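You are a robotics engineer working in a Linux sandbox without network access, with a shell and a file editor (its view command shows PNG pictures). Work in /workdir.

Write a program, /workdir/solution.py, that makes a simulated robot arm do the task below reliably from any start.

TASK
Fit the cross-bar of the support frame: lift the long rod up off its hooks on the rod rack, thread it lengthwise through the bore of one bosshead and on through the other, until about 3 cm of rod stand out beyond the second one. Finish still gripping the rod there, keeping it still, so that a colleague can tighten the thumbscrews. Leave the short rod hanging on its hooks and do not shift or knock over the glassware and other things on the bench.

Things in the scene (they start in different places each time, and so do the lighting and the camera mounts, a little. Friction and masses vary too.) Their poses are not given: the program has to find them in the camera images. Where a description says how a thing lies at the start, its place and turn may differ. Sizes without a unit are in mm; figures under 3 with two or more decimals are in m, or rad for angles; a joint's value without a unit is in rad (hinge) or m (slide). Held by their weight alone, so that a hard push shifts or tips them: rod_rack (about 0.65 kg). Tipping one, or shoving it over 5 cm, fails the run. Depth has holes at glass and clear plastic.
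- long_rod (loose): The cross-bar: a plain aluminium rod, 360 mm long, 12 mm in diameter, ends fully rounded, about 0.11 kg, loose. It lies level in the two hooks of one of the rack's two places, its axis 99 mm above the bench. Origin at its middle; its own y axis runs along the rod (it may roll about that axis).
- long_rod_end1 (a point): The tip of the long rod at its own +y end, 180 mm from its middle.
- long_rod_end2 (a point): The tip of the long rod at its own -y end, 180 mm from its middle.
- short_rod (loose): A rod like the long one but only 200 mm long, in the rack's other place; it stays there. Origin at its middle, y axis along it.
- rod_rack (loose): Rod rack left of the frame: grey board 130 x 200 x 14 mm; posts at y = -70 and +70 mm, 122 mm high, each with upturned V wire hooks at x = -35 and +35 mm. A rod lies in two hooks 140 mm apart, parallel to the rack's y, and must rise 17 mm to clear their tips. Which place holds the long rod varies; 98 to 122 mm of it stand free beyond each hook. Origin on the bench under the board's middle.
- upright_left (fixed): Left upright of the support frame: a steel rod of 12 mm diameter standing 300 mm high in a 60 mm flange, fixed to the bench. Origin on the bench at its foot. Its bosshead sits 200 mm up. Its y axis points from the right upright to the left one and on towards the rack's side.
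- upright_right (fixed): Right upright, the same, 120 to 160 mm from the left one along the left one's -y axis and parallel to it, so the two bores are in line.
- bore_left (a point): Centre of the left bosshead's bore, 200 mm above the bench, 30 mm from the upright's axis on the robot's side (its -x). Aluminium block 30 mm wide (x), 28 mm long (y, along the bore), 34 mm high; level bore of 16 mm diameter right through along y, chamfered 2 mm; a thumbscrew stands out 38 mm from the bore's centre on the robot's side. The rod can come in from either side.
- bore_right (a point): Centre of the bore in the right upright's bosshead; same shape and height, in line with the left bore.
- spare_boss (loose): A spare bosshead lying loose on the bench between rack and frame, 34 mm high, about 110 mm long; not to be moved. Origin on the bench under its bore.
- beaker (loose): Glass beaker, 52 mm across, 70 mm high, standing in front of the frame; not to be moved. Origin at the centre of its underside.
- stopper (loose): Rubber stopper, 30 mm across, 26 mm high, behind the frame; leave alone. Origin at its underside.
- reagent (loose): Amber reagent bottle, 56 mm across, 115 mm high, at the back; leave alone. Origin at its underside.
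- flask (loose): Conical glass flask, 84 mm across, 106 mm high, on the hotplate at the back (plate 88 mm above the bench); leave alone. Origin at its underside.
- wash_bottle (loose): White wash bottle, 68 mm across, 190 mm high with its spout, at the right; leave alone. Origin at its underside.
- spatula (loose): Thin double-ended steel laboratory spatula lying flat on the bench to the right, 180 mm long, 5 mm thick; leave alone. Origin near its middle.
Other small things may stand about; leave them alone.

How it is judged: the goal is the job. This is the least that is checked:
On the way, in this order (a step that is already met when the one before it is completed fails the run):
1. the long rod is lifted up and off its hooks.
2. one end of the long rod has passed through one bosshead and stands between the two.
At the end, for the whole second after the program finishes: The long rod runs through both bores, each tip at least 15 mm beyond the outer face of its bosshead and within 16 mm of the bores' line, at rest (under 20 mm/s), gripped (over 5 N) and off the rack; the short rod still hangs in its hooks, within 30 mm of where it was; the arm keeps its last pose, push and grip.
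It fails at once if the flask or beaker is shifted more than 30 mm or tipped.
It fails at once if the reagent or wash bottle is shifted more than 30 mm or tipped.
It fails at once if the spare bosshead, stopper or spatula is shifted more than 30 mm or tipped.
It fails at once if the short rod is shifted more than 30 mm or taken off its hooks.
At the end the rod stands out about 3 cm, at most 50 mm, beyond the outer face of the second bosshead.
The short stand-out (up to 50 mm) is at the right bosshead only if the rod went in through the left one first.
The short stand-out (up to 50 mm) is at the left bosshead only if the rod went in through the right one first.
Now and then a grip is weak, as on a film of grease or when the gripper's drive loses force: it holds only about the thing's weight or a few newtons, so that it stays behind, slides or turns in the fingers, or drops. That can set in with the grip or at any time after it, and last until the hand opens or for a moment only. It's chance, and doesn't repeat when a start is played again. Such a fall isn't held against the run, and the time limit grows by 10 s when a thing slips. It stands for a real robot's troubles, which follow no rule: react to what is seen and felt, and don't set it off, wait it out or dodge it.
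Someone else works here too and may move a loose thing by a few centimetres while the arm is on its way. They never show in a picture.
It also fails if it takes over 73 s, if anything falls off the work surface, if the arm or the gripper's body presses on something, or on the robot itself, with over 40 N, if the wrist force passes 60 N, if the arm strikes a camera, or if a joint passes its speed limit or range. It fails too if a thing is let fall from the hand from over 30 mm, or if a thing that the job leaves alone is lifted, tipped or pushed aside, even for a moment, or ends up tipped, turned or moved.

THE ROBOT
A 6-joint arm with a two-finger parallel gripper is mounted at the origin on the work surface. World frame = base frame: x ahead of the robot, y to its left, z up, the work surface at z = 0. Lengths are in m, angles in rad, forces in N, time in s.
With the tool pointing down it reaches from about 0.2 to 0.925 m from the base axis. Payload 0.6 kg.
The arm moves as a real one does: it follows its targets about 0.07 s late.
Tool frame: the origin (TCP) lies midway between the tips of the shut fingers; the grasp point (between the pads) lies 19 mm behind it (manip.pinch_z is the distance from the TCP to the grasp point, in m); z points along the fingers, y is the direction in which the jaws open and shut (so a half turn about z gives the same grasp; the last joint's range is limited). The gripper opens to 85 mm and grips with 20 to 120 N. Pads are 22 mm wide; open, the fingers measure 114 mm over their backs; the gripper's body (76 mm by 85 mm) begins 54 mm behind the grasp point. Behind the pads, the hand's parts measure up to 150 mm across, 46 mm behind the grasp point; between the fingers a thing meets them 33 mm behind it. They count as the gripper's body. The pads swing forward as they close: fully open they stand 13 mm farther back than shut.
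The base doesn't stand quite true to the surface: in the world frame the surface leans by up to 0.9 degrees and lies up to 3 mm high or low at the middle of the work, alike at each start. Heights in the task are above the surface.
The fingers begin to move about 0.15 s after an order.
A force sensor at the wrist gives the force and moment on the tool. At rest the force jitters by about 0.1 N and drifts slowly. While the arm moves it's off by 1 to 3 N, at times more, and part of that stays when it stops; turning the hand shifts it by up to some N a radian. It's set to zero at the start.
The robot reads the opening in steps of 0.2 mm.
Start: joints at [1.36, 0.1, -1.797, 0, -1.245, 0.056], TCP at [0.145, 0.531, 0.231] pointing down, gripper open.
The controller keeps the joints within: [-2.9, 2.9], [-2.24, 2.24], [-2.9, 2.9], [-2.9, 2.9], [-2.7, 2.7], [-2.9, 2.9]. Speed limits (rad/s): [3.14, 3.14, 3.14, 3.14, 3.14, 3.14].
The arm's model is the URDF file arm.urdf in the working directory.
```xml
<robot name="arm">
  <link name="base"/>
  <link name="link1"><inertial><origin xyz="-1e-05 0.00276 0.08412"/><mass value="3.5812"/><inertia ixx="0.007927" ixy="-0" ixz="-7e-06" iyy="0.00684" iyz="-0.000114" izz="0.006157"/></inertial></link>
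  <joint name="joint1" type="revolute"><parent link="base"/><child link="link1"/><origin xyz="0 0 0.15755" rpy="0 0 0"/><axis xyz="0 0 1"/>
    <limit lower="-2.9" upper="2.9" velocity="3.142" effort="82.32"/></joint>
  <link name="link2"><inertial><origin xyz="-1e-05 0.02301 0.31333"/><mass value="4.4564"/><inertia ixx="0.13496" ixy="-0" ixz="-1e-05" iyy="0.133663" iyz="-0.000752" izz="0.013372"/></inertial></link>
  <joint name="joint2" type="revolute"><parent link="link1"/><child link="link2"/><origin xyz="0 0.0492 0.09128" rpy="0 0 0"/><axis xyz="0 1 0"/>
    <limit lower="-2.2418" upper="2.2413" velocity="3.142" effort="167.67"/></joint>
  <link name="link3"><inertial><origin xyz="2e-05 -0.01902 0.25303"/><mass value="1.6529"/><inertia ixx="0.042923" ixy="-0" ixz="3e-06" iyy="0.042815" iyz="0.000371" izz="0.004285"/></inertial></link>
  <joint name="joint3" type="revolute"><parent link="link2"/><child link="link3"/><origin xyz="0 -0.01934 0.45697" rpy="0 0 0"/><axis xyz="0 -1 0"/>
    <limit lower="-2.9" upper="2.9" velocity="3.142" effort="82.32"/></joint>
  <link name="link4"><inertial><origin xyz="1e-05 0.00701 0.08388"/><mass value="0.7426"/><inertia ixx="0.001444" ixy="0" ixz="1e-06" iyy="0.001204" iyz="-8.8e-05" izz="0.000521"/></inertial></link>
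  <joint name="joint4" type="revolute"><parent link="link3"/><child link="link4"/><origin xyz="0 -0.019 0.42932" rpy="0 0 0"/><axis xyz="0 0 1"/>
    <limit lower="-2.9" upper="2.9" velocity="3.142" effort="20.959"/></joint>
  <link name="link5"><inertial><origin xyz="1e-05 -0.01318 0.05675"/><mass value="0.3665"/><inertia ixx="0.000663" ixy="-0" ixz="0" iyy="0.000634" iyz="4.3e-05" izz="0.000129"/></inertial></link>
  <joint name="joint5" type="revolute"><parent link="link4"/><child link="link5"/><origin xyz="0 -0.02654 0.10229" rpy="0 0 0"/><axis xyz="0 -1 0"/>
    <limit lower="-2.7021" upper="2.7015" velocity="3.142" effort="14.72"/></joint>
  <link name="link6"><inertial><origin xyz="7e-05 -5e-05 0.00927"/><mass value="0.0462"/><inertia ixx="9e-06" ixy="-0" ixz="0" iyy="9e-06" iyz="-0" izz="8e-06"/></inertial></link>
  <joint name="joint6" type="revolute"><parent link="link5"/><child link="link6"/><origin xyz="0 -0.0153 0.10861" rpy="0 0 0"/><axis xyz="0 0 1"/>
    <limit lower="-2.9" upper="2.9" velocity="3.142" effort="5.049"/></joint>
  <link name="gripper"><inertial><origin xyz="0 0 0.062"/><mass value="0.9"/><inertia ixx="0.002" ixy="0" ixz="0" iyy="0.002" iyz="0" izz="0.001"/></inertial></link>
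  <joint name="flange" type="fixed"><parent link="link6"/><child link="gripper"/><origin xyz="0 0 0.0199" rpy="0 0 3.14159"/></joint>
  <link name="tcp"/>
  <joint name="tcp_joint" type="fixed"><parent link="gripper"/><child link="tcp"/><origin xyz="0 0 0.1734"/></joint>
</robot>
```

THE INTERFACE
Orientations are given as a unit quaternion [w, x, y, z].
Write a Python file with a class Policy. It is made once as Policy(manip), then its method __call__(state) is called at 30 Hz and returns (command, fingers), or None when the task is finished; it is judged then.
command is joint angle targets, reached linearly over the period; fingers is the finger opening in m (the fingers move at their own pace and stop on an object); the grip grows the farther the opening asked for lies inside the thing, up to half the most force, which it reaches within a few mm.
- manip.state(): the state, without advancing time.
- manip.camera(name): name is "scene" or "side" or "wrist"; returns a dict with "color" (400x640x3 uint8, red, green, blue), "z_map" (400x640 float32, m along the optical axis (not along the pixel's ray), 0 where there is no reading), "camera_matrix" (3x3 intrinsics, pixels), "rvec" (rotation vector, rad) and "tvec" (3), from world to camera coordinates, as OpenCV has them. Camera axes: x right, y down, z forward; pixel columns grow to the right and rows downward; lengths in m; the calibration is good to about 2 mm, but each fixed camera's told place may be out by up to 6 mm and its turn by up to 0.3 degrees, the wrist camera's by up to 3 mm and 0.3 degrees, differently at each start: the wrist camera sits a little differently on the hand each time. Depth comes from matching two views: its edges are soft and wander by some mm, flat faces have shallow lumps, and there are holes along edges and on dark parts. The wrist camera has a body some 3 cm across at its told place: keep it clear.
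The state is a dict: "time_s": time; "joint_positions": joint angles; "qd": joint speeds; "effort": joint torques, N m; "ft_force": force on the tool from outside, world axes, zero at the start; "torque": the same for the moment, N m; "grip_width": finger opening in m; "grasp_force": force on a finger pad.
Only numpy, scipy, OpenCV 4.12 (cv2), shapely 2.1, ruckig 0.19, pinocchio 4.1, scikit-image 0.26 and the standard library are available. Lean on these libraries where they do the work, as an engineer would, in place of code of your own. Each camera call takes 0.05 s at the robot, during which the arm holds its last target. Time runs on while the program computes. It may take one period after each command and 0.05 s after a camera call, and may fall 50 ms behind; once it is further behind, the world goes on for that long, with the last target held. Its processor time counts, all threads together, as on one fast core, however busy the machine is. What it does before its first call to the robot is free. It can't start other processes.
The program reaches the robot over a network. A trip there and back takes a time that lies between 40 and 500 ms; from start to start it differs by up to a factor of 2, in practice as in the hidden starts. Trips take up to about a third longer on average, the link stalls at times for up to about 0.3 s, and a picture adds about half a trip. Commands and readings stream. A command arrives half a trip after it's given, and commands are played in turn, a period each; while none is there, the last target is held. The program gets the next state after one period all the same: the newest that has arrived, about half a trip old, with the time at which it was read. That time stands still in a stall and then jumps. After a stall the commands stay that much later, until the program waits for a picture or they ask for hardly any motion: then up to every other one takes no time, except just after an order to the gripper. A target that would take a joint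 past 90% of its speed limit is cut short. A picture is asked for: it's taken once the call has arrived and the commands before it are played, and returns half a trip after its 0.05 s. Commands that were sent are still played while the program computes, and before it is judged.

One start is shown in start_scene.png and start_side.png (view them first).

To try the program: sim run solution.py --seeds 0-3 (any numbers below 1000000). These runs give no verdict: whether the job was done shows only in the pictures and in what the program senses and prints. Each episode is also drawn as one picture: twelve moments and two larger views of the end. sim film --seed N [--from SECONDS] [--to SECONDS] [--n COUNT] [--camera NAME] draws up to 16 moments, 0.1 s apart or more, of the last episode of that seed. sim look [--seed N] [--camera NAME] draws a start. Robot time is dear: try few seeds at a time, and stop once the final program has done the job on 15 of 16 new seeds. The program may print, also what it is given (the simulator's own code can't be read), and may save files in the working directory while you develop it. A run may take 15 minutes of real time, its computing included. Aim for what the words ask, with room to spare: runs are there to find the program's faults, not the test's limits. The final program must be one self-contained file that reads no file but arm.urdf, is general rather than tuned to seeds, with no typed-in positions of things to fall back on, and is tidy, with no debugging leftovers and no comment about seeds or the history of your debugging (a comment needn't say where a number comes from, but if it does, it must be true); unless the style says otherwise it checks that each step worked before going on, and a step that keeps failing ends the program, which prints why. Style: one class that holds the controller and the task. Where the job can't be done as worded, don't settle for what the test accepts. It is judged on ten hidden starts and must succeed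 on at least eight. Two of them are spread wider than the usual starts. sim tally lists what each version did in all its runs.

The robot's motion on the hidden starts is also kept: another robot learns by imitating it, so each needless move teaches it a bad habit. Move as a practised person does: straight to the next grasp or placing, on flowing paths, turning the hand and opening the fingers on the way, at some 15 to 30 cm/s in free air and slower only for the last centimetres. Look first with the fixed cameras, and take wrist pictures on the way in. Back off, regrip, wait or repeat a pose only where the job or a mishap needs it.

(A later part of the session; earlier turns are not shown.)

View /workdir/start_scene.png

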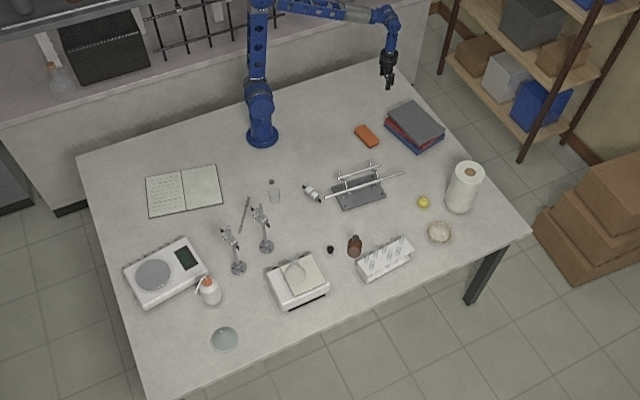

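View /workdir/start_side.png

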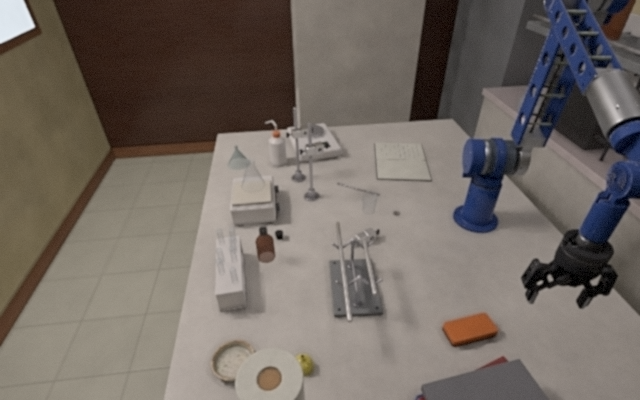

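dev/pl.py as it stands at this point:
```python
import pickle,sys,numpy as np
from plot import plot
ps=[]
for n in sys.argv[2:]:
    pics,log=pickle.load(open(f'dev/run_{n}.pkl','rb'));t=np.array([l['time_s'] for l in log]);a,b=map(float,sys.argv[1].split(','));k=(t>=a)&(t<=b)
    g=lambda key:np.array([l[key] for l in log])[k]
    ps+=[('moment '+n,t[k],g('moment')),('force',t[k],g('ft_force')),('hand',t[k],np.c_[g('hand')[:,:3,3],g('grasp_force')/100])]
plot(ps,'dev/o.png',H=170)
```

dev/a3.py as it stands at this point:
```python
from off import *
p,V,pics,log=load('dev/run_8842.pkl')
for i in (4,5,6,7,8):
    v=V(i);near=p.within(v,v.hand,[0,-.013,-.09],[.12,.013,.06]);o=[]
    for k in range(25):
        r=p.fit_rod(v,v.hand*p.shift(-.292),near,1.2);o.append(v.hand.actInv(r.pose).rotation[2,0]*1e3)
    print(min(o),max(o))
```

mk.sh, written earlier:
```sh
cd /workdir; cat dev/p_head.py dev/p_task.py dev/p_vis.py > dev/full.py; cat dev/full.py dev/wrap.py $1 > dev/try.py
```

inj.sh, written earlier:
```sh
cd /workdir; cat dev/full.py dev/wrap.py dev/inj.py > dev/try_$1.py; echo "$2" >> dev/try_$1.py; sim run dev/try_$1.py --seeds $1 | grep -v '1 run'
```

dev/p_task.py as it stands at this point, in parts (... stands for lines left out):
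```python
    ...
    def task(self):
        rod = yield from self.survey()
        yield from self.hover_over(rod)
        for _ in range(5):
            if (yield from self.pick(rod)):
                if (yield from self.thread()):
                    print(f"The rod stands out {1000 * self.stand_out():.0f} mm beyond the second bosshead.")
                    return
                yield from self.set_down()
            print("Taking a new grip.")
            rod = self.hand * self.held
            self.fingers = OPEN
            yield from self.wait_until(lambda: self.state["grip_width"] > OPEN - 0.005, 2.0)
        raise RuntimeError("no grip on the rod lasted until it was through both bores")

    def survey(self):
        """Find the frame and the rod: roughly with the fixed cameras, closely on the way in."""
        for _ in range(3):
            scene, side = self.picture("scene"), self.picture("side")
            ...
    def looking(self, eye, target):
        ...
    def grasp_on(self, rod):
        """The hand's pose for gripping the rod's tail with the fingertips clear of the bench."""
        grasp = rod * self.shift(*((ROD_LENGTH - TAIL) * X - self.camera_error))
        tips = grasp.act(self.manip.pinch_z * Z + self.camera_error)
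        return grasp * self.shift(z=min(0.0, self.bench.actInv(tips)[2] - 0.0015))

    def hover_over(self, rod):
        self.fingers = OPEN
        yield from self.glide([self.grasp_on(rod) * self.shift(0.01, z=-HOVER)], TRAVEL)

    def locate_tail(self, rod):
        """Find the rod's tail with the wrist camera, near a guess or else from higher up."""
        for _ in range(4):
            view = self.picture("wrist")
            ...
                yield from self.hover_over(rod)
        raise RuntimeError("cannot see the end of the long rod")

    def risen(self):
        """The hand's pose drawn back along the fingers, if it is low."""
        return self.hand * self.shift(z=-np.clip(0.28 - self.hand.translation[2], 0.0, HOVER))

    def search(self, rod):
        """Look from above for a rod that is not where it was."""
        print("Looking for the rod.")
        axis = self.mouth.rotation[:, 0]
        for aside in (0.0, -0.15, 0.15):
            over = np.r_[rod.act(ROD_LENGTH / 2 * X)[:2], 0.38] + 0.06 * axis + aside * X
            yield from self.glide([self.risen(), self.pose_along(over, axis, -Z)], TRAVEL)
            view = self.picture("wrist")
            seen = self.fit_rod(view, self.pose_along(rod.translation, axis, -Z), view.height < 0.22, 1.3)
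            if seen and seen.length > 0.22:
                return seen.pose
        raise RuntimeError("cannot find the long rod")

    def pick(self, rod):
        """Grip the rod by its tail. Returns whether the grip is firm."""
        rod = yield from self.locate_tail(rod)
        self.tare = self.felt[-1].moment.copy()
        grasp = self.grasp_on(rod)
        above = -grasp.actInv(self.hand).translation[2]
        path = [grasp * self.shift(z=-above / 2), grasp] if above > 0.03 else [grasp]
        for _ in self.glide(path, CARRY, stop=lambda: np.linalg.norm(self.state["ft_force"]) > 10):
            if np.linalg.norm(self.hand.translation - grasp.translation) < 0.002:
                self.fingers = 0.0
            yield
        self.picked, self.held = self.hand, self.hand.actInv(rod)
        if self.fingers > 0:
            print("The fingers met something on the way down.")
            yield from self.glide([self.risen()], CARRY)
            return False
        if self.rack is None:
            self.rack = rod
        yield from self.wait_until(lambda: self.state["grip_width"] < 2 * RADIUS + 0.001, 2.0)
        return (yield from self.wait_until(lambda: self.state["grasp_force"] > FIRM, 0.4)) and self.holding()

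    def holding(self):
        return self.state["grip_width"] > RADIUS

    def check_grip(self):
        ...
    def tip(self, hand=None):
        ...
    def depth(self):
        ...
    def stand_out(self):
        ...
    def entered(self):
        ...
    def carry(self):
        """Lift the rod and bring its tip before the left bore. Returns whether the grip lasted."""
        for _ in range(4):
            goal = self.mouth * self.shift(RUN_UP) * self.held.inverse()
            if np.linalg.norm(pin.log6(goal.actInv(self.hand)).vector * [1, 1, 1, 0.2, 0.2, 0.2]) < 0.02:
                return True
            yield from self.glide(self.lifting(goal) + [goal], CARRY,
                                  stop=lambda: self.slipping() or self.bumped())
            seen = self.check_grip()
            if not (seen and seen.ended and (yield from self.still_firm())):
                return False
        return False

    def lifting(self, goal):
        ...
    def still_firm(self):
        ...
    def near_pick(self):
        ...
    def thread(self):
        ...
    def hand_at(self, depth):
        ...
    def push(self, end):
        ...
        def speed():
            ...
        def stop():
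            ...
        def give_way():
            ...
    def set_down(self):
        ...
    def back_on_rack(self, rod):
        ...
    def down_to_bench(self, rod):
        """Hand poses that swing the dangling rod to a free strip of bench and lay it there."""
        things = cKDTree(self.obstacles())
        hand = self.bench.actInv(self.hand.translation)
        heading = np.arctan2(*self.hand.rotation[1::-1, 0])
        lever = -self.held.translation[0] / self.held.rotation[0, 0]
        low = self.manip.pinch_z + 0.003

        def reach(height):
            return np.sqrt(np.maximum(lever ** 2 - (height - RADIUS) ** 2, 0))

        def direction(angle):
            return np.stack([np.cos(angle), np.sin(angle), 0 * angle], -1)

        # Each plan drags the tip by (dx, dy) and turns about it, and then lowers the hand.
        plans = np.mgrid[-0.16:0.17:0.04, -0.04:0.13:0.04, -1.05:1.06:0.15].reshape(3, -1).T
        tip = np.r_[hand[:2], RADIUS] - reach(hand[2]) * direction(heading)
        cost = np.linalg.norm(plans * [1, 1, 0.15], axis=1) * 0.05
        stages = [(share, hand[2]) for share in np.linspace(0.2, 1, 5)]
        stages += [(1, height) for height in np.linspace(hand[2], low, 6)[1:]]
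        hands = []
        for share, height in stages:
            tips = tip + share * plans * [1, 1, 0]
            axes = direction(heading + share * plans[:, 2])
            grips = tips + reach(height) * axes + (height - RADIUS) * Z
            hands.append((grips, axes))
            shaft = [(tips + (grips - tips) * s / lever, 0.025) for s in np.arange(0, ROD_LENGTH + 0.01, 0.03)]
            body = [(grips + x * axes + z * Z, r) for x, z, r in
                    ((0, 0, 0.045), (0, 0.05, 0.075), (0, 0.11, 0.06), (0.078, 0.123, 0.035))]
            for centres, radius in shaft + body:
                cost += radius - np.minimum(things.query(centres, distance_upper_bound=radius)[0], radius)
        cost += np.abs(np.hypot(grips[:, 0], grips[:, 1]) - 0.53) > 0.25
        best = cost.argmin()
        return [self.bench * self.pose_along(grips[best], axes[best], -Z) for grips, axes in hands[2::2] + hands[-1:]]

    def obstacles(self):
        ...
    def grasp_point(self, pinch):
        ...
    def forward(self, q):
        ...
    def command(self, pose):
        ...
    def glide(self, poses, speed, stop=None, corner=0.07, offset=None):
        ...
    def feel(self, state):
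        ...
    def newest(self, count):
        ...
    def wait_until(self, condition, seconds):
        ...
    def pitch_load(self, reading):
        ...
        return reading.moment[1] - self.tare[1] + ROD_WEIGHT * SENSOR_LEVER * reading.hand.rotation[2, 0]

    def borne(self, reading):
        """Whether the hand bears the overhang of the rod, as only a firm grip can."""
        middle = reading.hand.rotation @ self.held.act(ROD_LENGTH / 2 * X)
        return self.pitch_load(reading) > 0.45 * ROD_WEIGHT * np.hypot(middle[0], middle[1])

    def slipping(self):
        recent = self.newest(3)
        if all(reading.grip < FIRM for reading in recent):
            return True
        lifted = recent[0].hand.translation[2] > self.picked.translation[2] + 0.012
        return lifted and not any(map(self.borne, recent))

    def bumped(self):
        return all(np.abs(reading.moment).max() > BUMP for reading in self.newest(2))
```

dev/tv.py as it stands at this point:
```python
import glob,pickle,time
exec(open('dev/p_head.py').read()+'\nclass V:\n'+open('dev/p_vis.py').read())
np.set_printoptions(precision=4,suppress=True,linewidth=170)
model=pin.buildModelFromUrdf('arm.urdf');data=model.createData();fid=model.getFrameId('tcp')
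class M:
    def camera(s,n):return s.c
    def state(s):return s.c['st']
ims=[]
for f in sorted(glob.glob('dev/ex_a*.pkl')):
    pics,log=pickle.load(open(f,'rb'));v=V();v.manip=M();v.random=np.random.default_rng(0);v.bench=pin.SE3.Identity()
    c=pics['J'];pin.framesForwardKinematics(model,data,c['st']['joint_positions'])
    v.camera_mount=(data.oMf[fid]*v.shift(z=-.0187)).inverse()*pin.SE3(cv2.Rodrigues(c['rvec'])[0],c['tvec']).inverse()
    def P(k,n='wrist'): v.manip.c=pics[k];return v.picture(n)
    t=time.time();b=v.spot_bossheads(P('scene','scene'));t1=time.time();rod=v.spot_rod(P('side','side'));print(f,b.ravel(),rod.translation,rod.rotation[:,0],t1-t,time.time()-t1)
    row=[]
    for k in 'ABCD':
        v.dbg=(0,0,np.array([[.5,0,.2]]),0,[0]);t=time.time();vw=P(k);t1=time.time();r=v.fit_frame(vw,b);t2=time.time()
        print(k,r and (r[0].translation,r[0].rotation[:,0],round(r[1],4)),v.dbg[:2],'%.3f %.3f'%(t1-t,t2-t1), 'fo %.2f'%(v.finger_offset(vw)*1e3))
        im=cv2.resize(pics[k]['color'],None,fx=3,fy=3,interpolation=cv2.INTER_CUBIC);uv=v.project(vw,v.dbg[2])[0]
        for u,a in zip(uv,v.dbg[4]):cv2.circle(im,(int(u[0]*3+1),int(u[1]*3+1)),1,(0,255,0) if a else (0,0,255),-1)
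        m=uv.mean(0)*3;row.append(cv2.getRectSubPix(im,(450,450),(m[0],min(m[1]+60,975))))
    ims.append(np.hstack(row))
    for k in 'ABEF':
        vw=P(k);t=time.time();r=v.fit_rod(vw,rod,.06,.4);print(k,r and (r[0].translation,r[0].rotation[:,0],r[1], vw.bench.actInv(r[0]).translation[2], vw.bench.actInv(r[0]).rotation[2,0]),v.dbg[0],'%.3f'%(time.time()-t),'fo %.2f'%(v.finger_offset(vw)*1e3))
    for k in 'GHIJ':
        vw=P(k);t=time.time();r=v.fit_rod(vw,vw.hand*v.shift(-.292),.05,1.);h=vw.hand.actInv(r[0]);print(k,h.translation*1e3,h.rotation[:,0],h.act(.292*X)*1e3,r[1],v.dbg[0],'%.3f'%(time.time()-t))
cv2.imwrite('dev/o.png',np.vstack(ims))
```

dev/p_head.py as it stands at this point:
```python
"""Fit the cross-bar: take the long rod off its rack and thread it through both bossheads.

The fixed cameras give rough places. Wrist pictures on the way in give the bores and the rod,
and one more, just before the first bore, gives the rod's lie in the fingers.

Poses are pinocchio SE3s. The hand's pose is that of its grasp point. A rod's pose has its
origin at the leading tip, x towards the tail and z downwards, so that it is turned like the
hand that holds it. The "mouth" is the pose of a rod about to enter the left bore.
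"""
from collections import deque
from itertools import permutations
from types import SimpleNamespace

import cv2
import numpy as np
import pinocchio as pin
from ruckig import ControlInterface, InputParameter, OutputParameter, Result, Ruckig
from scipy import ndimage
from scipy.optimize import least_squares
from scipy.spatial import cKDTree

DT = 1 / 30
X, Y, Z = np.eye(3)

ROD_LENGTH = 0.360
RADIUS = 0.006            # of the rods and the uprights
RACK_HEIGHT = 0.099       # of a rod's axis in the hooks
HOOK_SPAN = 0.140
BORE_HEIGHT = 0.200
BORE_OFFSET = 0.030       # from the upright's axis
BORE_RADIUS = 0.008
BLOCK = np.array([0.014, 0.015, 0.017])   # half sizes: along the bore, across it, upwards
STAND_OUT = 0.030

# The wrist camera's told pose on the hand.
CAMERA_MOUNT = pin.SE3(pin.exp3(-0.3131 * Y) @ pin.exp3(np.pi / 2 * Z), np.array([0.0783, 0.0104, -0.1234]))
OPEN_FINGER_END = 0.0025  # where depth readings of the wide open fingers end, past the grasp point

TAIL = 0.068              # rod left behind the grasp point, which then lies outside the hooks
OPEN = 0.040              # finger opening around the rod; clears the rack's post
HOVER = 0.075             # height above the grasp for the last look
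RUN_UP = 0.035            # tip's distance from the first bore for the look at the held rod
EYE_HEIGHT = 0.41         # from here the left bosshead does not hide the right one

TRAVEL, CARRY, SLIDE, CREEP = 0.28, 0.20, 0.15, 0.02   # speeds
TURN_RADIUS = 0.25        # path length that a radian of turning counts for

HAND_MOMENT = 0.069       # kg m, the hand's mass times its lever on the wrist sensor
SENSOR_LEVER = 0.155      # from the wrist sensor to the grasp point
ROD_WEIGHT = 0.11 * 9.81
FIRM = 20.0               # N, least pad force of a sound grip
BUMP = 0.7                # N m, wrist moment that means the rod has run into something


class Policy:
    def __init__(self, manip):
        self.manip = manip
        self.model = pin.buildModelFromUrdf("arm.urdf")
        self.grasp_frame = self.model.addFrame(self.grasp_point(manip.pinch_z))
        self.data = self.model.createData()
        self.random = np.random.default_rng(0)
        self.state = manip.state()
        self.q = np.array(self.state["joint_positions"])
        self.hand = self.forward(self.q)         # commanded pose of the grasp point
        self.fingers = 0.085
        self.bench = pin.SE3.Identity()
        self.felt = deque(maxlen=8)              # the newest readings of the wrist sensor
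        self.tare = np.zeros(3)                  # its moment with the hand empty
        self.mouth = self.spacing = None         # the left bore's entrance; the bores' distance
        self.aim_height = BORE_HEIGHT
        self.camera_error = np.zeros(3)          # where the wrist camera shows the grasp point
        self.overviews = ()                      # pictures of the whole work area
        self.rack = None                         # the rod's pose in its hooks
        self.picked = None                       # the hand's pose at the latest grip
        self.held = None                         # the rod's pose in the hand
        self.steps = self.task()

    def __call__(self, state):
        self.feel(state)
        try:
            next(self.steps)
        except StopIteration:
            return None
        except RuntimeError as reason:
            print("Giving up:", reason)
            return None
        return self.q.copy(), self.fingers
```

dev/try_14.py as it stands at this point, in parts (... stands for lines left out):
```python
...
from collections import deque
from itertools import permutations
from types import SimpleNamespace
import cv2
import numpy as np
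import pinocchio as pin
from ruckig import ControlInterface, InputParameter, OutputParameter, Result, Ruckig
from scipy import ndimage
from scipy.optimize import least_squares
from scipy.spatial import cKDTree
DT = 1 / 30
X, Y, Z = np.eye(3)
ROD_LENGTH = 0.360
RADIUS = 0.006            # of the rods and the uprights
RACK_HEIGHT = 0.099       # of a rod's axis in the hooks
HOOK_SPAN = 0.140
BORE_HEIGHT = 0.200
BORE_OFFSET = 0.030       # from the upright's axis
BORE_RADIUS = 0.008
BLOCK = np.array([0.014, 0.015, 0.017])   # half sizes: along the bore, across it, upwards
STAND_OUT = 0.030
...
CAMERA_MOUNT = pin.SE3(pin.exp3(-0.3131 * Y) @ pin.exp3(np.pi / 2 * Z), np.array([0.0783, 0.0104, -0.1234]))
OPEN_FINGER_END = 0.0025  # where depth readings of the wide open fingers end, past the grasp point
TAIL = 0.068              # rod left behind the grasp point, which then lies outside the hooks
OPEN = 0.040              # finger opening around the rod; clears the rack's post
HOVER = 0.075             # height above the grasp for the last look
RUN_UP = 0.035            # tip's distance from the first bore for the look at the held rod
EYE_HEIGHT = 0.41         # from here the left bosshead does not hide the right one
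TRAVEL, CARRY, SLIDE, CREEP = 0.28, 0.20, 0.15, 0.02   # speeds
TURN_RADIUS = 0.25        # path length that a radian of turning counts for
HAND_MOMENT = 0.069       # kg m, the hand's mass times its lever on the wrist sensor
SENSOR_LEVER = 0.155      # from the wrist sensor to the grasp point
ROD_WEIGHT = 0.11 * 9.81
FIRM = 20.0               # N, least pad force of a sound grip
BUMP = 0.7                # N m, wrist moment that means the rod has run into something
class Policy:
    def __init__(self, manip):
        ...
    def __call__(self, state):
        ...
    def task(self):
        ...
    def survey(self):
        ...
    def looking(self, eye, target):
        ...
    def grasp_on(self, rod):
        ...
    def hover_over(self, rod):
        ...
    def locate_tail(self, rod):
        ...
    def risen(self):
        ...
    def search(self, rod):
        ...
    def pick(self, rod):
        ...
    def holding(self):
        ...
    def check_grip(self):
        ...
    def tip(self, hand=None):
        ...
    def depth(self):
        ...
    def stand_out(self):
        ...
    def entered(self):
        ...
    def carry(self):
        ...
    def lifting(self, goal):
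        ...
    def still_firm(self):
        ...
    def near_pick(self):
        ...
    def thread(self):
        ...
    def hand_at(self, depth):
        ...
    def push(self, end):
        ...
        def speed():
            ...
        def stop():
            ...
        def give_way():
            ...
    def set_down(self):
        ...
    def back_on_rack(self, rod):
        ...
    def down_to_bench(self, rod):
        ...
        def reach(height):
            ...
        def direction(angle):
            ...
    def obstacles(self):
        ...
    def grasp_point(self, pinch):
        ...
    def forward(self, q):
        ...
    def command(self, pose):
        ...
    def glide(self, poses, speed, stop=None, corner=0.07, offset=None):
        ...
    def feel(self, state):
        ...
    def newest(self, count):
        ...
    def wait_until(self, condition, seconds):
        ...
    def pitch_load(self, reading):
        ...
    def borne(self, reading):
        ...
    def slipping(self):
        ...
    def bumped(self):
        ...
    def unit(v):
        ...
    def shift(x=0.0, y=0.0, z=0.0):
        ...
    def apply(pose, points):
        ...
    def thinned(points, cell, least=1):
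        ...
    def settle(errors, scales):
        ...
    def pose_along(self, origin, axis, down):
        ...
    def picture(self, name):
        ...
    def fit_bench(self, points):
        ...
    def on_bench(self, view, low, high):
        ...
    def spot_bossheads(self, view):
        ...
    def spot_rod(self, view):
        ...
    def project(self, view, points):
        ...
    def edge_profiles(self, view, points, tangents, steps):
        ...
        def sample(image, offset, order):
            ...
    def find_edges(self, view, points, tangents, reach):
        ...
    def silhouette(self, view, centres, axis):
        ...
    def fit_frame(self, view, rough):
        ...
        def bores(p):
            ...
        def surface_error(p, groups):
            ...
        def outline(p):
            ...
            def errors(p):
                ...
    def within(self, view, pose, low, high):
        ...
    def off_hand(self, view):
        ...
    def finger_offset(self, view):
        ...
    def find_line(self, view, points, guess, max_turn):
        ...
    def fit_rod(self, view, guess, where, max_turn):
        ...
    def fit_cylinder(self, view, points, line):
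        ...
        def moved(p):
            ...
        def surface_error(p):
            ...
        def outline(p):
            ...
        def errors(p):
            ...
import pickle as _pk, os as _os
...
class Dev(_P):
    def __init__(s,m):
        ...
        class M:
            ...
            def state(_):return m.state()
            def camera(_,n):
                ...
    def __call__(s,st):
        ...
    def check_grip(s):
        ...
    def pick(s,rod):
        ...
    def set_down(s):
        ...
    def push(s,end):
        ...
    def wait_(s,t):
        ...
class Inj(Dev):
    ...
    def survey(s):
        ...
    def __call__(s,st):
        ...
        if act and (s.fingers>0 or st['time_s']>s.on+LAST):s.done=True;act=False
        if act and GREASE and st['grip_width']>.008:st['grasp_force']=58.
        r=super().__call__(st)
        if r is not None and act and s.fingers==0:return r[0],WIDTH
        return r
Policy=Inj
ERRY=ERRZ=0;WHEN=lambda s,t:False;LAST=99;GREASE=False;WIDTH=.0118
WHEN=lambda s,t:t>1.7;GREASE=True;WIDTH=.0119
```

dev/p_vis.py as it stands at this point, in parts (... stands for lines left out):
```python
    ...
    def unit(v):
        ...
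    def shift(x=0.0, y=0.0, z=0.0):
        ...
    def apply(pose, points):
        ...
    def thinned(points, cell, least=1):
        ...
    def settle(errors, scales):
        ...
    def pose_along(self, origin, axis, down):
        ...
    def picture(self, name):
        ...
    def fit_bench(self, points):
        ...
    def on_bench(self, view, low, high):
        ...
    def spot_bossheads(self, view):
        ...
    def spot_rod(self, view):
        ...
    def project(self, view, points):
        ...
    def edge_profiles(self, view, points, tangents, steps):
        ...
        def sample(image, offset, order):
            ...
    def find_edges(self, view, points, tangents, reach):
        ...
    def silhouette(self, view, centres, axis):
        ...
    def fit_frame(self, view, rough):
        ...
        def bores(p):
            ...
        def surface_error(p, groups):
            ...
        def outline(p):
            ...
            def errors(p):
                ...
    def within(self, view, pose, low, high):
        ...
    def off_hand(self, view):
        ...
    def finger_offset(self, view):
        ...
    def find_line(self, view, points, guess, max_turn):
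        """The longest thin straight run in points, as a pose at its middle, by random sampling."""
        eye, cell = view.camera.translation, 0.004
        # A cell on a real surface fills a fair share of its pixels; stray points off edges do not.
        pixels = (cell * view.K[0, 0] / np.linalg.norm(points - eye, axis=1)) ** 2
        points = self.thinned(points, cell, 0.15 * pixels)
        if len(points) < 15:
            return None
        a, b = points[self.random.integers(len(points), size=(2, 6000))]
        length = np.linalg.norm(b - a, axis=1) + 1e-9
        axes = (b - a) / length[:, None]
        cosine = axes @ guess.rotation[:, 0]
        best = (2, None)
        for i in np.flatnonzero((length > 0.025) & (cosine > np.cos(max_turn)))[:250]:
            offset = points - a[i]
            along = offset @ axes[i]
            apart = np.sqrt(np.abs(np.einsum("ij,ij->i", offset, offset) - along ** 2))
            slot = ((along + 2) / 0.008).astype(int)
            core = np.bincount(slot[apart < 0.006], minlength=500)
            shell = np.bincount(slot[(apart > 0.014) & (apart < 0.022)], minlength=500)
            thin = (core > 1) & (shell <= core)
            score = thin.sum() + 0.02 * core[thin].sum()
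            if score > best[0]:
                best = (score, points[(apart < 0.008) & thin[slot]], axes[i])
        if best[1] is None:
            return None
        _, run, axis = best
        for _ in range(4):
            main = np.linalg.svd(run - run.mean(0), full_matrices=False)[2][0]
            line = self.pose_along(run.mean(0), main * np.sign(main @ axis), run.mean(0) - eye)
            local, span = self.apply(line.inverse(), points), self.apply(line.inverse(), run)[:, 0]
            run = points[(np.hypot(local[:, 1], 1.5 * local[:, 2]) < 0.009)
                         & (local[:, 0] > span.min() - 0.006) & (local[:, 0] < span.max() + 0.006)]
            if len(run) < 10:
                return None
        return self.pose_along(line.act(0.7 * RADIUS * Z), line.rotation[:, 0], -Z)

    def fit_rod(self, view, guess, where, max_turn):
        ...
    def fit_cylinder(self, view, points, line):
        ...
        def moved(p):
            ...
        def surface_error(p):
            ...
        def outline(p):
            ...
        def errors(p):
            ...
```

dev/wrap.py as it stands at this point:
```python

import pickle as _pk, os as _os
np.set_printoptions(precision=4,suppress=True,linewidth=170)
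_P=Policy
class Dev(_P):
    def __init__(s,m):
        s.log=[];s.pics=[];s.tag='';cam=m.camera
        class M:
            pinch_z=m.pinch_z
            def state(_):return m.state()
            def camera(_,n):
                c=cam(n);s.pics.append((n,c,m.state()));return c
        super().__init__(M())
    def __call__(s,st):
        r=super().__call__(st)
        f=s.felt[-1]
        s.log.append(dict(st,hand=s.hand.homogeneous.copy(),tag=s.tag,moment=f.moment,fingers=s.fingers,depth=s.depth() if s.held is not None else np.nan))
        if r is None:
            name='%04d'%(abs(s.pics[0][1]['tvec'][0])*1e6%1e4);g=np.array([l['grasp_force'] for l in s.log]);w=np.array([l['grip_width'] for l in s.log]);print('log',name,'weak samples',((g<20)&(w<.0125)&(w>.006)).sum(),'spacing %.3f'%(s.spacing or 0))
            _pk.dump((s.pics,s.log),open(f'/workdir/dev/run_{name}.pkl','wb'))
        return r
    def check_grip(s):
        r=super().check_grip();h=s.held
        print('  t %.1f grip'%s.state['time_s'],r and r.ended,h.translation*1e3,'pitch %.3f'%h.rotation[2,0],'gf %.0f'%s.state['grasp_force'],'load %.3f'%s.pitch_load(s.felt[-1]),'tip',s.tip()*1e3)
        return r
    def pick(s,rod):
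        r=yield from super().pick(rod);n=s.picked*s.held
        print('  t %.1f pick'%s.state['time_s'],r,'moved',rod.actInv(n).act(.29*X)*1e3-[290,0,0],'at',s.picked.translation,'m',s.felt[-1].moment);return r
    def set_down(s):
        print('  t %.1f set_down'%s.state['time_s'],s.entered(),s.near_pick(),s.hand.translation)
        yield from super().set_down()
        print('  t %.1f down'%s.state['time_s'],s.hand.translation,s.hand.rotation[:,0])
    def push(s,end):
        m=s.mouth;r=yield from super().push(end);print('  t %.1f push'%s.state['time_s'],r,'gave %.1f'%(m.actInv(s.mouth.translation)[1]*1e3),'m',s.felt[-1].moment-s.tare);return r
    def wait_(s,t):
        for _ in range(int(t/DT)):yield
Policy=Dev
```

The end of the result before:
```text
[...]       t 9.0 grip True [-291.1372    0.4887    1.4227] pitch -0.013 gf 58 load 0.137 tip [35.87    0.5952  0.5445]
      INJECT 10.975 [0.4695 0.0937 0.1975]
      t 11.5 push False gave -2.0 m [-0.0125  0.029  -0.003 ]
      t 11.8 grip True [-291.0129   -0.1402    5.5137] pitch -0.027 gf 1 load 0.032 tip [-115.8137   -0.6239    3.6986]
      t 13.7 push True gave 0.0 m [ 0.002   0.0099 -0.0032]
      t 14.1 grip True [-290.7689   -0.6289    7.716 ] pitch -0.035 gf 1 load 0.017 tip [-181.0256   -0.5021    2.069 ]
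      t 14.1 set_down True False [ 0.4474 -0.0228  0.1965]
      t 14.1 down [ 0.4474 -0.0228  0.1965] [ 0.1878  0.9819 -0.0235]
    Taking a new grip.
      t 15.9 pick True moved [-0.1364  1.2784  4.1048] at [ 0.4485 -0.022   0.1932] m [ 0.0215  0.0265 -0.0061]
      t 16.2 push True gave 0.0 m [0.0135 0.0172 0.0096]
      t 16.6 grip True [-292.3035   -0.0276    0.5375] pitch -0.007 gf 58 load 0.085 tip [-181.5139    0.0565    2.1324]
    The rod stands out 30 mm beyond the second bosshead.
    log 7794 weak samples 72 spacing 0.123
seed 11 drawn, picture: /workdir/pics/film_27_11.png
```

```bash
cd /workdir; sim film --seed 14 --from 7.8 --to 13.5 --n 12 --camera side; python dev/pl.py 6,16 1006 8631
```

View /workdir/dev/o.png

```text
picture: /workdir/pics/part_0_14.png
```

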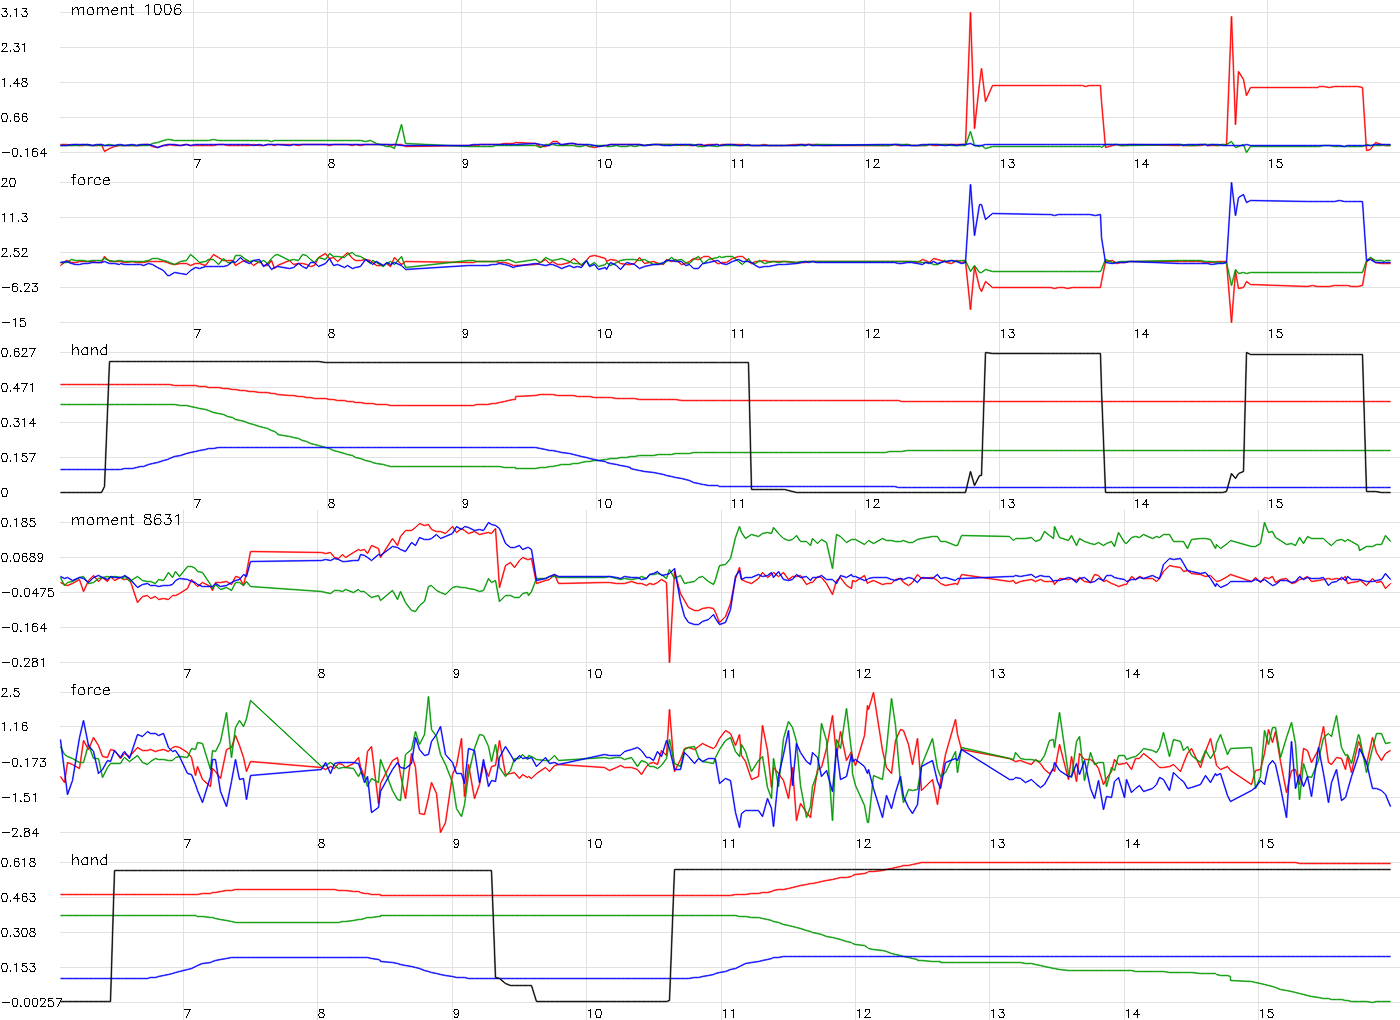

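View /workdir/pics/part_0_14.png

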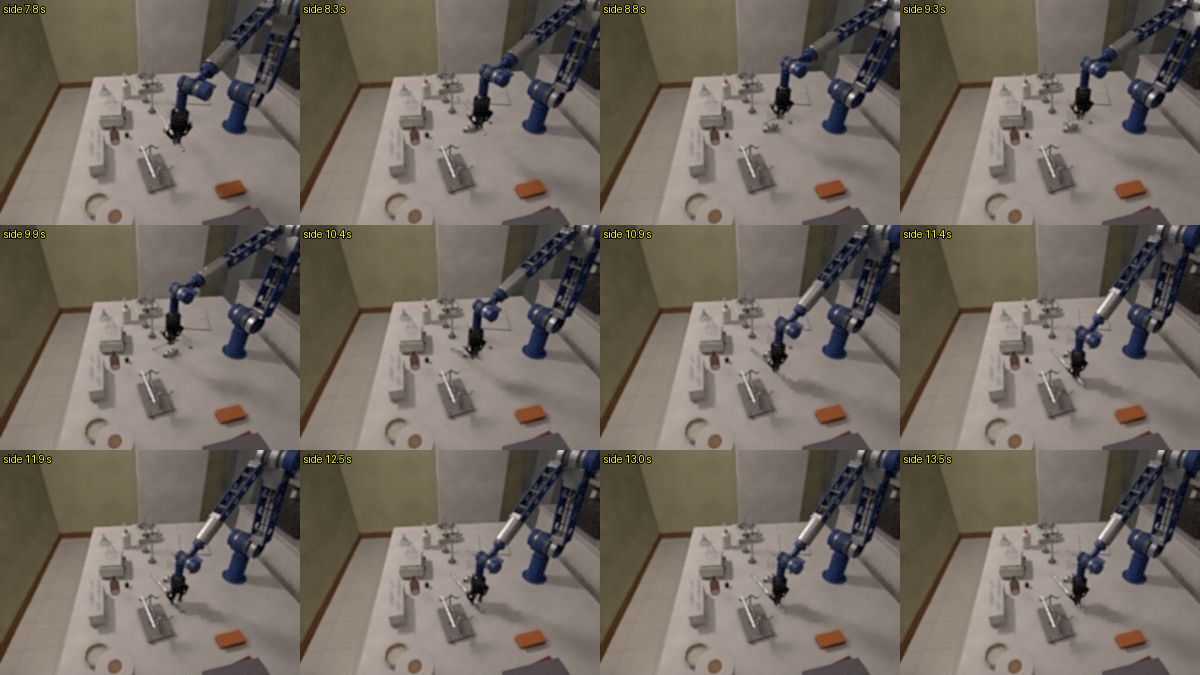

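```bash
cd /workdir; python - <<'E'
s=open('dev/p_task.py').read()
s=s.replace("self.bench.actInv(tips)[2] - 0.0015","self.bench.actInv(tips)[2] - 0.003").replace("low = self.manip.pinch_z + 0.003","low = self.manip.pinch_z + 0.004")
s=s.replace('''Returns whether the grip lasted."""
        for _ in range(4):''','''Returns whether the grip lasted."""
        def speed():
            return CARRY if self.lifted() or self.borne(self.felt[-1]) else EASE

        def stop():
            return self.slipping() or (self.lifted() and self.bumped())

        for _ in range(4):''')
s=s.replace('''self.lifting(goal) + [goal], CARRY,
                                  stop=lambda: self.slipping() or self.bumped())''','''self.lifting(goal) + [goal], speed, stop)''')
s=s.replace('''    def slipping(self):
        recent = self.newest(3)
        if all(reading.grip < FIRM for reading in recent):
            return True
        lifted = recent[0].hand.translation[2] > self.picked.translation[2] + 0.012
        return lifted and not any(map(self.borne, recent))
''','''    def lifted(self):
        """Whether the last few readings all come from after the rod had to leave its rest."""
        return self.newest(3)[0].hand.translation[2] > self.picked.translation[2] + 0.010

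    def slipping(self):
        recent = self.newest(3)
        weak = all(reading.grip < FIRM for reading in recent)
        return weak or (self.lifted() and not any(map(self.borne, recent)))
''')
open('dev/p_task.py','w').write(s)
s=open('dev/p_head.py').read()
s=s.replace("TRAVEL, CARRY, SLIDE, CREEP = 0.28, 0.20, 0.15, 0.02   # speeds","TRAVEL, CARRY, SLIDE, EASE, CREEP = 0.28, 0.20, 0.15, 0.07, 0.02   # m/s")
open('dev/p_head.py','w').write(s)
E
sh dev/mk.sh; sh dev/inj.sh 14 "WHEN=lambda s,t:t>1.7;GREASE=True;WIDTH=.0119"; sh dev/inj.sh 20 "WHEN=lambda s,t:t>1.5;WIDTH=.02;LAST=.5";  sh dev/inj.sh 15 "WHEN=lambda s,t:t>1.0;GREASE=True;WIDTH=.0119"
```

```text
seed 14: ran (21.78 s, 0.61 s of it while the program computed)
  peaks (forces smoothed over 0.04 s; joint_speed as a share of its limit): {'wrist_N': 3.26, 'joint_speed': 0.25}
  printed:
      t 6.4 pick True moved [ 0.7225 -1.0779  1.3423] at [0.4803 0.3944 0.1005] m [-0.0781 -0.033  -0.0223]
      INJECT 8.0167 [0.4288 0.2377 0.2011]
      t 9.0 grip True [-209.5648   -2.3888  198.1327] pitch -0.689 gf 1 load 0.009 tip [139.9268  13.1186 198.4995]
      t 9.0 set_down False False [0.3938 0.1312 0.2011]
      t 11.2 down [0.4141 0.192  0.0245] [-0.3615  0.9323  0.0112]
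    Taking a new grip.
      t 12.8 pick True moved [-0.3205 -0.6636  6.3094] at [0.4127 0.1942 0.0222] m [ 0.1884  0.0683 -0.0087]
      t 15.1 grip True [-292.2976   -0.9878   17.274 ] pitch -0.011 gf 60 load 0.127 tip [34.7023 -0.7097  3.2329]
      t 19.9 push True gave 3.2 m [-0.002   0.1013 -0.0005]
      t 20.3 grip True [-292.2154   -0.1697   17.258 ] pitch -0.011 gf 60 load 0.128 tip [-192.9729    0.818    -0.3575]
    The rod stands out 30 mm beyond the second bosshead.
    log 1006 weak samples 11 spacing 0.135
seed 14 drawn, picture: /workdir/pics/film_28_14.png
seed 20: stopped at 16.34 s: the force at the wrist passed 60 N (16.34 s, 0.33 s of it while the program computed)
  peaks (forces smoothed over 0.04 s; joint_speed as a share of its limit): {'wrist_N': 60.4, 'joint_speed': 0.23}
  printed:
      t 6.7 pick True moved [ 2.0231 -2.3704  1.0305] at [0.5405 0.3362 0.1001] m [-0.034   0.0155  0.0134]
      INJECT 8.1417 [0.5563 0.2297 0.2002]
      t 9.1 grip None [-292.       -1.0244   -2.3477] pitch 0.000 gf 0 load 0.028 tip [36.9076 -1.6061 -0.0024]
      t 9.1 set_down False False [0.5665 0.1617 0.2002]
      t 11.4 down [0.5405 0.3362 0.1001] [ 0.3925  0.9197 -0.0006]
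    Taking a new grip.
    Looking for the rod.
seed 20 drawn, picture: /workdir/pics/film_29_20.png
seed 15: ran (22.76 s, 0.67 s of it while the program computed)
  peaks (forces smoothed over 0.04 s; joint_speed as a share of its limit): {'wrist_N': 1.73, 'joint_speed': 0.22}
  printed:
      t 6.8 pick True moved [-0.0648 -1.9699 -0.2892] at [0.4269 0.3283 0.1017] m [-0.0293 -0.0271  0.0037]
      INJECT 7.4917 [0.4278 0.3284 0.1506]
      t 8.1 grip True [-267.1941   -5.6833  111.9409] pitch -0.390 gf 3 load -0.008 tip [ 50.2661  15.5089 130.761 ]
      t 8.1 set_down False True [0.4388 0.3302 0.185 ]
      t 9.2 down [0.4269 0.3283 0.1017] [-0.3638  0.9315  0.0047]
    Taking a new grip.
      t 11.1 pick True moved [-0.7172 -3.6796 -2.1922] at [0.4266 0.3294 0.1018] m [-0.0088 -0.0388 -0.0067]
      t 11.9 grip True [-291.6565   -3.2008   16.7854] pitch -0.064 gf 13 load 0.017 tip [ 34.4521  30.3929 106.6101]
      t 11.9 set_down False True [0.4266 0.3294 0.1149]
      t 12.4 down [0.4266 0.3294 0.1018] [-0.3643  0.9313  0.0054]
    Taking a new grip.
      t 13.9 pick True moved [ 0.2423 -3.9782 -2.0658] at [0.4265 0.3293 0.1018] m [ 0.0056 -0.0038 -0.0325]
      t 16.3 grip True [-292.0513   -4.8066    1.9583] pitch -0.014 gf 58 load 0.104 tip [34.9479 -0.9564  4.1622]
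      t 20.9 push True gave -1.2 m [ 0.0069  0.1014 -0.0008]
      t 21.3 grip True [-292.1639   -5.0028    2.3935] pitch -0.015 gf 58 load 0.135 tip [-213.2216   -0.1998   -1.2476]
    The rod stands out 30 mm beyond the second bosshead.
    log 0547 weak samples 55 spacing 0.155
seed 15 drawn, picture: /workdir/pics/film_30_15.png
```

```bash
cd /workdir; sim film --seed 20 --from 8 --to 16.3 --n 16 --camera side;sim film --seed 20 --from 12 --to 16.3 --n 12 --camera wrist
```

View /workdir/pics/film_29_20.png

```text
picture: /workdir/pics/part_1_20.png
picture: /workdir/pics/part_2_20.png
```

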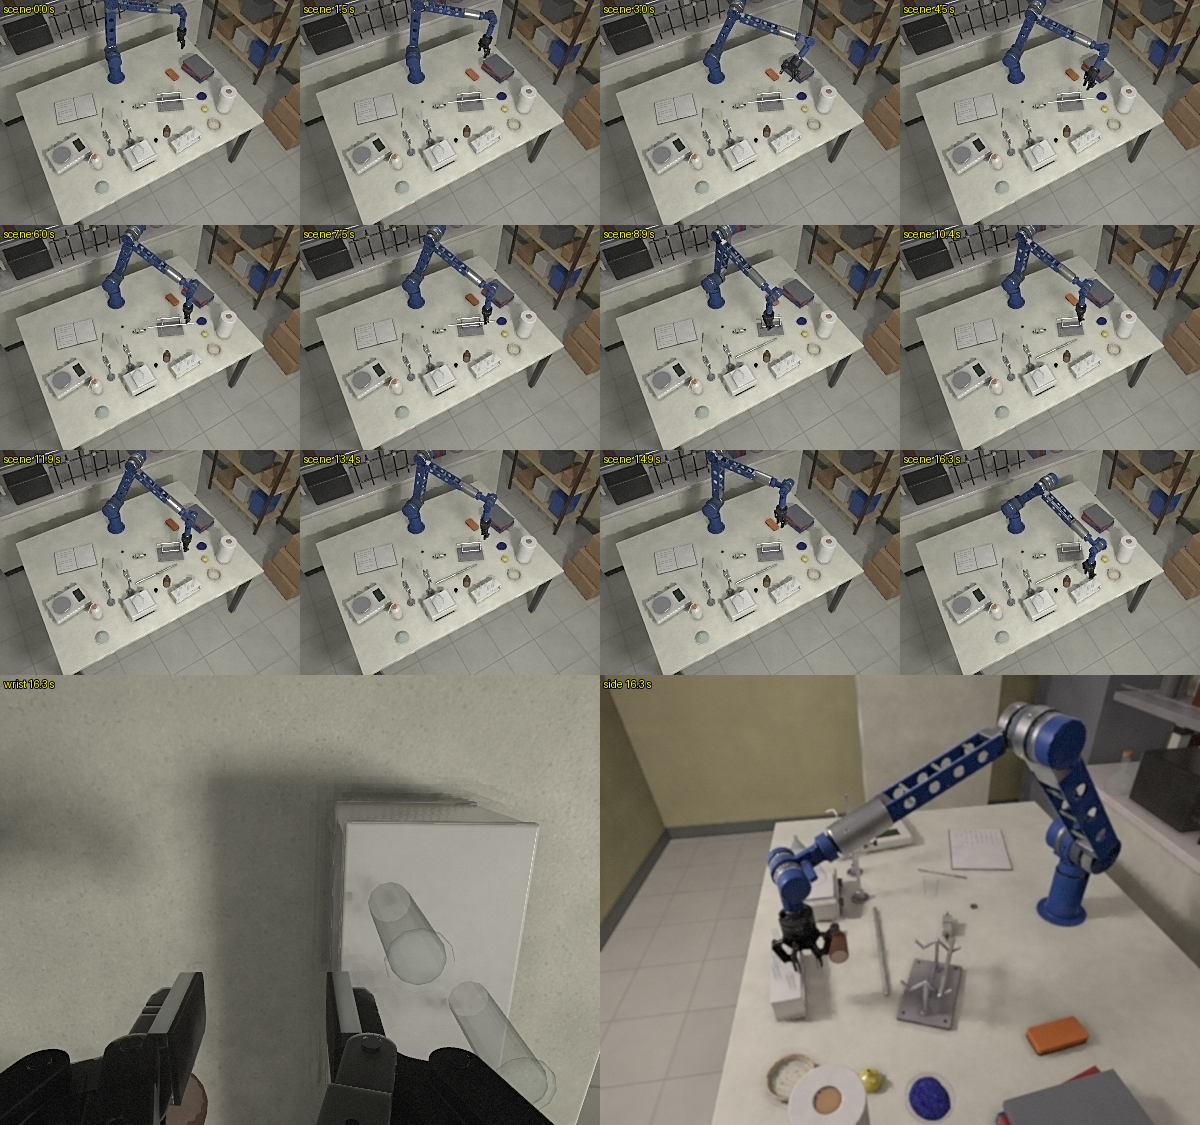

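```bash
cd /workdir; python - <<'E'
s=open('dev/p_task.py').read()
s=s.replace('''        return self.state["grip_width"] > RADIUS
''','''        return RADIUS < self.state["grip_width"] < 3 * RADIUS and self.state["grasp_force"] > 0.2
''')
s=s.replace('''        self.fingers = OPEN
        yield from self.glide([self.grasp_on(rod) * self.shift(0.01, z=-HOVER)], TRAVEL)
''','''        self.fingers = OPEN
        hover = self.grasp_on(rod) * self.shift(0.01, z=-HOVER)
        # Near the bench the hand comes down from above, between the things that stand there.
        above = [self.shift(z=0.22 - hover.translation[2]) * hover] if hover.translation[2] < 0.15 else []
        if not (yield from self.glide(above + [hover], CARRY if above else TRAVEL, self.touched)):
            yield from self.glide([self.risen()], CARRY)
            raise RuntimeError("something is in the way above the rod")
''')
s=s.replace('''stop=lambda: np.linalg.norm(self.state["ft_force"]) > 10)''','''self.touched)''')
s=s.replace('''    def bumped(self):''','''    def touched(self):
        return np.linalg.norm(self.state["ft_force"]) > 10

    def bumped(self):''')
a=s.index("    def search(");b=s.index("    def pick(")
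s=s[:a]+'''    def search(self, rod):
        """Look from above for a rod that is not where it was."""
        print("Looking for the rod.")
        axis = self.mouth.rotation[:, 0]
        for place in ((0, 0.05), (0, -0.1), (-0.15, 0), (0.15, 0), (0, 0.2)):
            over = np.r_[rod.act(ROD_LENGTH / 2 * X)[:2] + place, 0.38]
            for _ in self.glide([self.risen(), self.pose_along(over, axis, -Z)], TRAVEL):
                if self.hand.translation[2] > 0.25:
                    self.fingers = WIDE
                yield
            view = self.picture("wrist")
            seen = self.fit_rod(view, self.pose_along(rod.translation, axis, -Z), view.height < 0.22, 1.3)
            if seen and seen.ended and 0.25 < seen.length < ROD_LENGTH + 0.02:
                return seen.pose
        raise RuntimeError("cannot find the long rod")

'''+s[b:]
open('dev/p_task.py','w').write(s)
s=open('dev/p_head.py').read()
s=s.replace("self.fingers = 0.085","self.fingers = WIDE").replace("OPEN = 0.040 ","WIDE = 0.085\nOPEN = 0.040 ")
open('dev/p_head.py','w').write(s)
s=open('dev/p_vis.py').read()
s=s.replace("thin = (core > 1) & (shell <= core)","thin = (core > 1) & (2 * shell < core)")
open('dev/p_vis.py','w').write(s)
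s=open('dev/wrap.py').read()
s=s.replace("    def wait_(",'''    def search(s,rod):
        r=yield from super().search(rod);print('  t %.1f found'%s.state['time_s'],r.translation,r.rotation[:,0],len(s.pics));_pk.dump((s.pics,s.log),open('/workdir/dev/search.pkl','wb'));return r
    def wait_(''')
open('dev/wrap.py','w').write(s)
E
sh dev/mk.sh; python dev/a3.py; sh dev/inj.sh 20 "WHEN=lambda s,t:t>1.5;WIDTH=.02;LAST=.5"; sh dev/inj.sh 21 "WHEN=lambda s,t:t>1.2;WIDTH=.02;LAST=.5"; sh dev/inj.sh 22 "WHEN=lambda s,t:s.held is not None and s.hand.translation[2]>.19 and -.012<s.depth()<-.005;WIDTH=.0119;GREASE=True"
```

```text
-16.8595003547241 -16.8595003547241
-283.35356531061404 -283.35356531061404
-286.30487659212514 -286.30487659212514
-285.3597646395095 -285.3597646395095
-286.7845072435185 -286.7845072435185
seed 20: ran (23.43 s, 0.53 s of it while the program computed)
  peaks (forces smoothed over 0.04 s; joint_speed as a share of its limit): {'wrist_N': 2.27, 'joint_speed': 0.23}
  printed:
      t 6.7 pick True moved [ 2.0232 -2.3883  1.0444] at [0.5405 0.3363 0.1001] m [-0.0333  0.022   0.0162]
      INJECT 8.1417 [0.5558 0.2334 0.2002]
      t 9.1 grip None [-292.       -1.0244   -2.3477] pitch 0.000 gf 0 load 0.033 tip [36.5915 -1.3419 -0.002 ]
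      t 9.1 set_down False False [0.5665 0.1614 0.2002]
      t 9.1 down [0.5665 0.1614 0.2002] [-0.0495  0.9988  0.0048]
    Taking a new grip.
    Looking for the rod.
      t 11.5 found [ 0.5683 -0.1069  0.0061] [0.0262 0.9997 0.0034] 7
      t 15.2 pick True moved [ 20.4089  11.7961 194.8658] at [0.5767 0.1831 0.0212] m [ 0.2199 -0.1458 -0.0036]
      t 17.1 grip True [-290.8227   -1.1565   17.4227] pitch -0.014 gf 61 load 0.123 tip [36.1801 -0.0991  3.4274]
      t 21.8 push True gave 0.8 m [-0.0027  0.1019  0.0044]
      t 22.0 grip True [-290.6379   -0.901    17.1943] pitch -0.013 gf 61 load 0.127 tip [-214.8079    0.256    -1.6508]
    The rod stands out 30 mm beyond the second bosshead.
    log 9413 weak samples 4 spacing 0.157
seed 20 drawn, picture: /workdir/pics/film_31_20.png
seed 21: ran (27.75 s, 0.78 s of it while the program computed)
  peaks (forces smoothed over 0.04 s; joint_speed as a share of its limit): {'wrist_N': 1.73, 'joint_speed': 0.25}
  printed:
      t 7.0 pick True moved [-1.2662 -2.1664  1.8893] at [0.6163 0.2538 0.0983] m [-0.031   0.0017  0.0057]
      t 8.5 grip True [-285.4305    0.2239   53.8901] pitch -0.190 gf 58 load 0.102 tip [156.0745 153.1565  68.8304]
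      INJECT 8.6083 [0.5996 0.2426 0.1849]
      t 9.6 grip None [-285.4305    0.2239   53.8901] pitch -0.190 gf 0 load -0.023 tip [126.4742 120.8564   3.5143]
      t 9.6 set_down False False [0.5706 0.2228 0.1992]
      t 9.6 down [0.5706 0.2228 0.1992] [ 0.0764  0.9817 -0.1743]
    Taking a new grip.
    Looking for the rod.
      t 15.6 found [ 0.6059 -0.0484  0.0981] [0.0338 0.9994 0.005 ] 10
      t 19.2 pick True moved [ 19.0766  44.0255 100.6061] at [0.6158 0.2418 0.0983] m [-0.1156 -0.0368 -0.0166]
      t 21.5 grip True [-291.1146   -0.3707    0.4543] pitch -0.010 gf 58 load 0.132 tip [35.8857  0.5287  2.4679]
      t 25.9 push True gave 0.0 m [-0.0149  0.1097  0.0125]
      t 26.3 grip True [-291.1226   -0.5387    1.0369] pitch -0.012 gf 58 load 0.140 tip [-177.8226   -0.1719    0.2317]
    The rod stands out 30 mm beyond the second bosshead.
    log 4468 weak samples 4 spacing 0.120
seed 21 drawn, picture: /workdir/pics/film_32_21.png
seed 22: ran (22.05 s, 0.57 s of it while the program computed)
  peaks (forces smoothed over 0.04 s; joint_speed as a share of its limit): {'wrist_N': 2.31, 'joint_speed': 0.25}
  printed:
      t 6.5 pick True moved [20.4298 -1.7043  1.8695] at [0.4461 0.4448 0.101 ] m [-0.0335 -0.0416  0.0158]
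      t 8.6 grip True [-290.974    -0.6965    2.2026] pitch -0.012 gf 58 load 0.118 tip [36.0283  0.0298  0.4033]
      INJECT 9.1083 [0.4495 0.2622 0.1992]
      t 9.6 push False gave 0.0 m [-0.0184  0.0032  0.0166]
      t 9.8 grip True [-290.8533   -0.4797    4.2438] pitch -0.020 gf 1 load 0.040 tip [-0.0967  0.212   2.0757]
      t 9.8 set_down False False [0.4508 0.2519 0.199 ]
      t 12.2 down [0.4461 0.4448 0.101 ] [-0.2328  0.9725  0.0116]
    Taking a new grip.
      t 13.7 pick True moved [ 5.4114 -1.05   -0.6725] at [0.4442 0.451  0.1013] m [ 0.0054 -0.0132  0.0024]
      t 15.9 grip True [-291.7206   -0.5393    2.8379] pitch -0.011 gf 58 load 0.124 tip [35.2799  0.1713  3.3127]
      t 20.3 push True gave 0.0 m [-0.0055  0.1043  0.012 ]
      t 20.6 grip True [-291.631     0.1274    3.3251] pitch -0.012 gf 58 load 0.116 tip [-177.4826    0.6631    0.3881]
    The rod stands out 30 mm beyond the second bosshead.
    log 4199 weak samples 8 spacing 0.120
seed 22 drawn, picture: /workdir/pics/film_33_22.png
```

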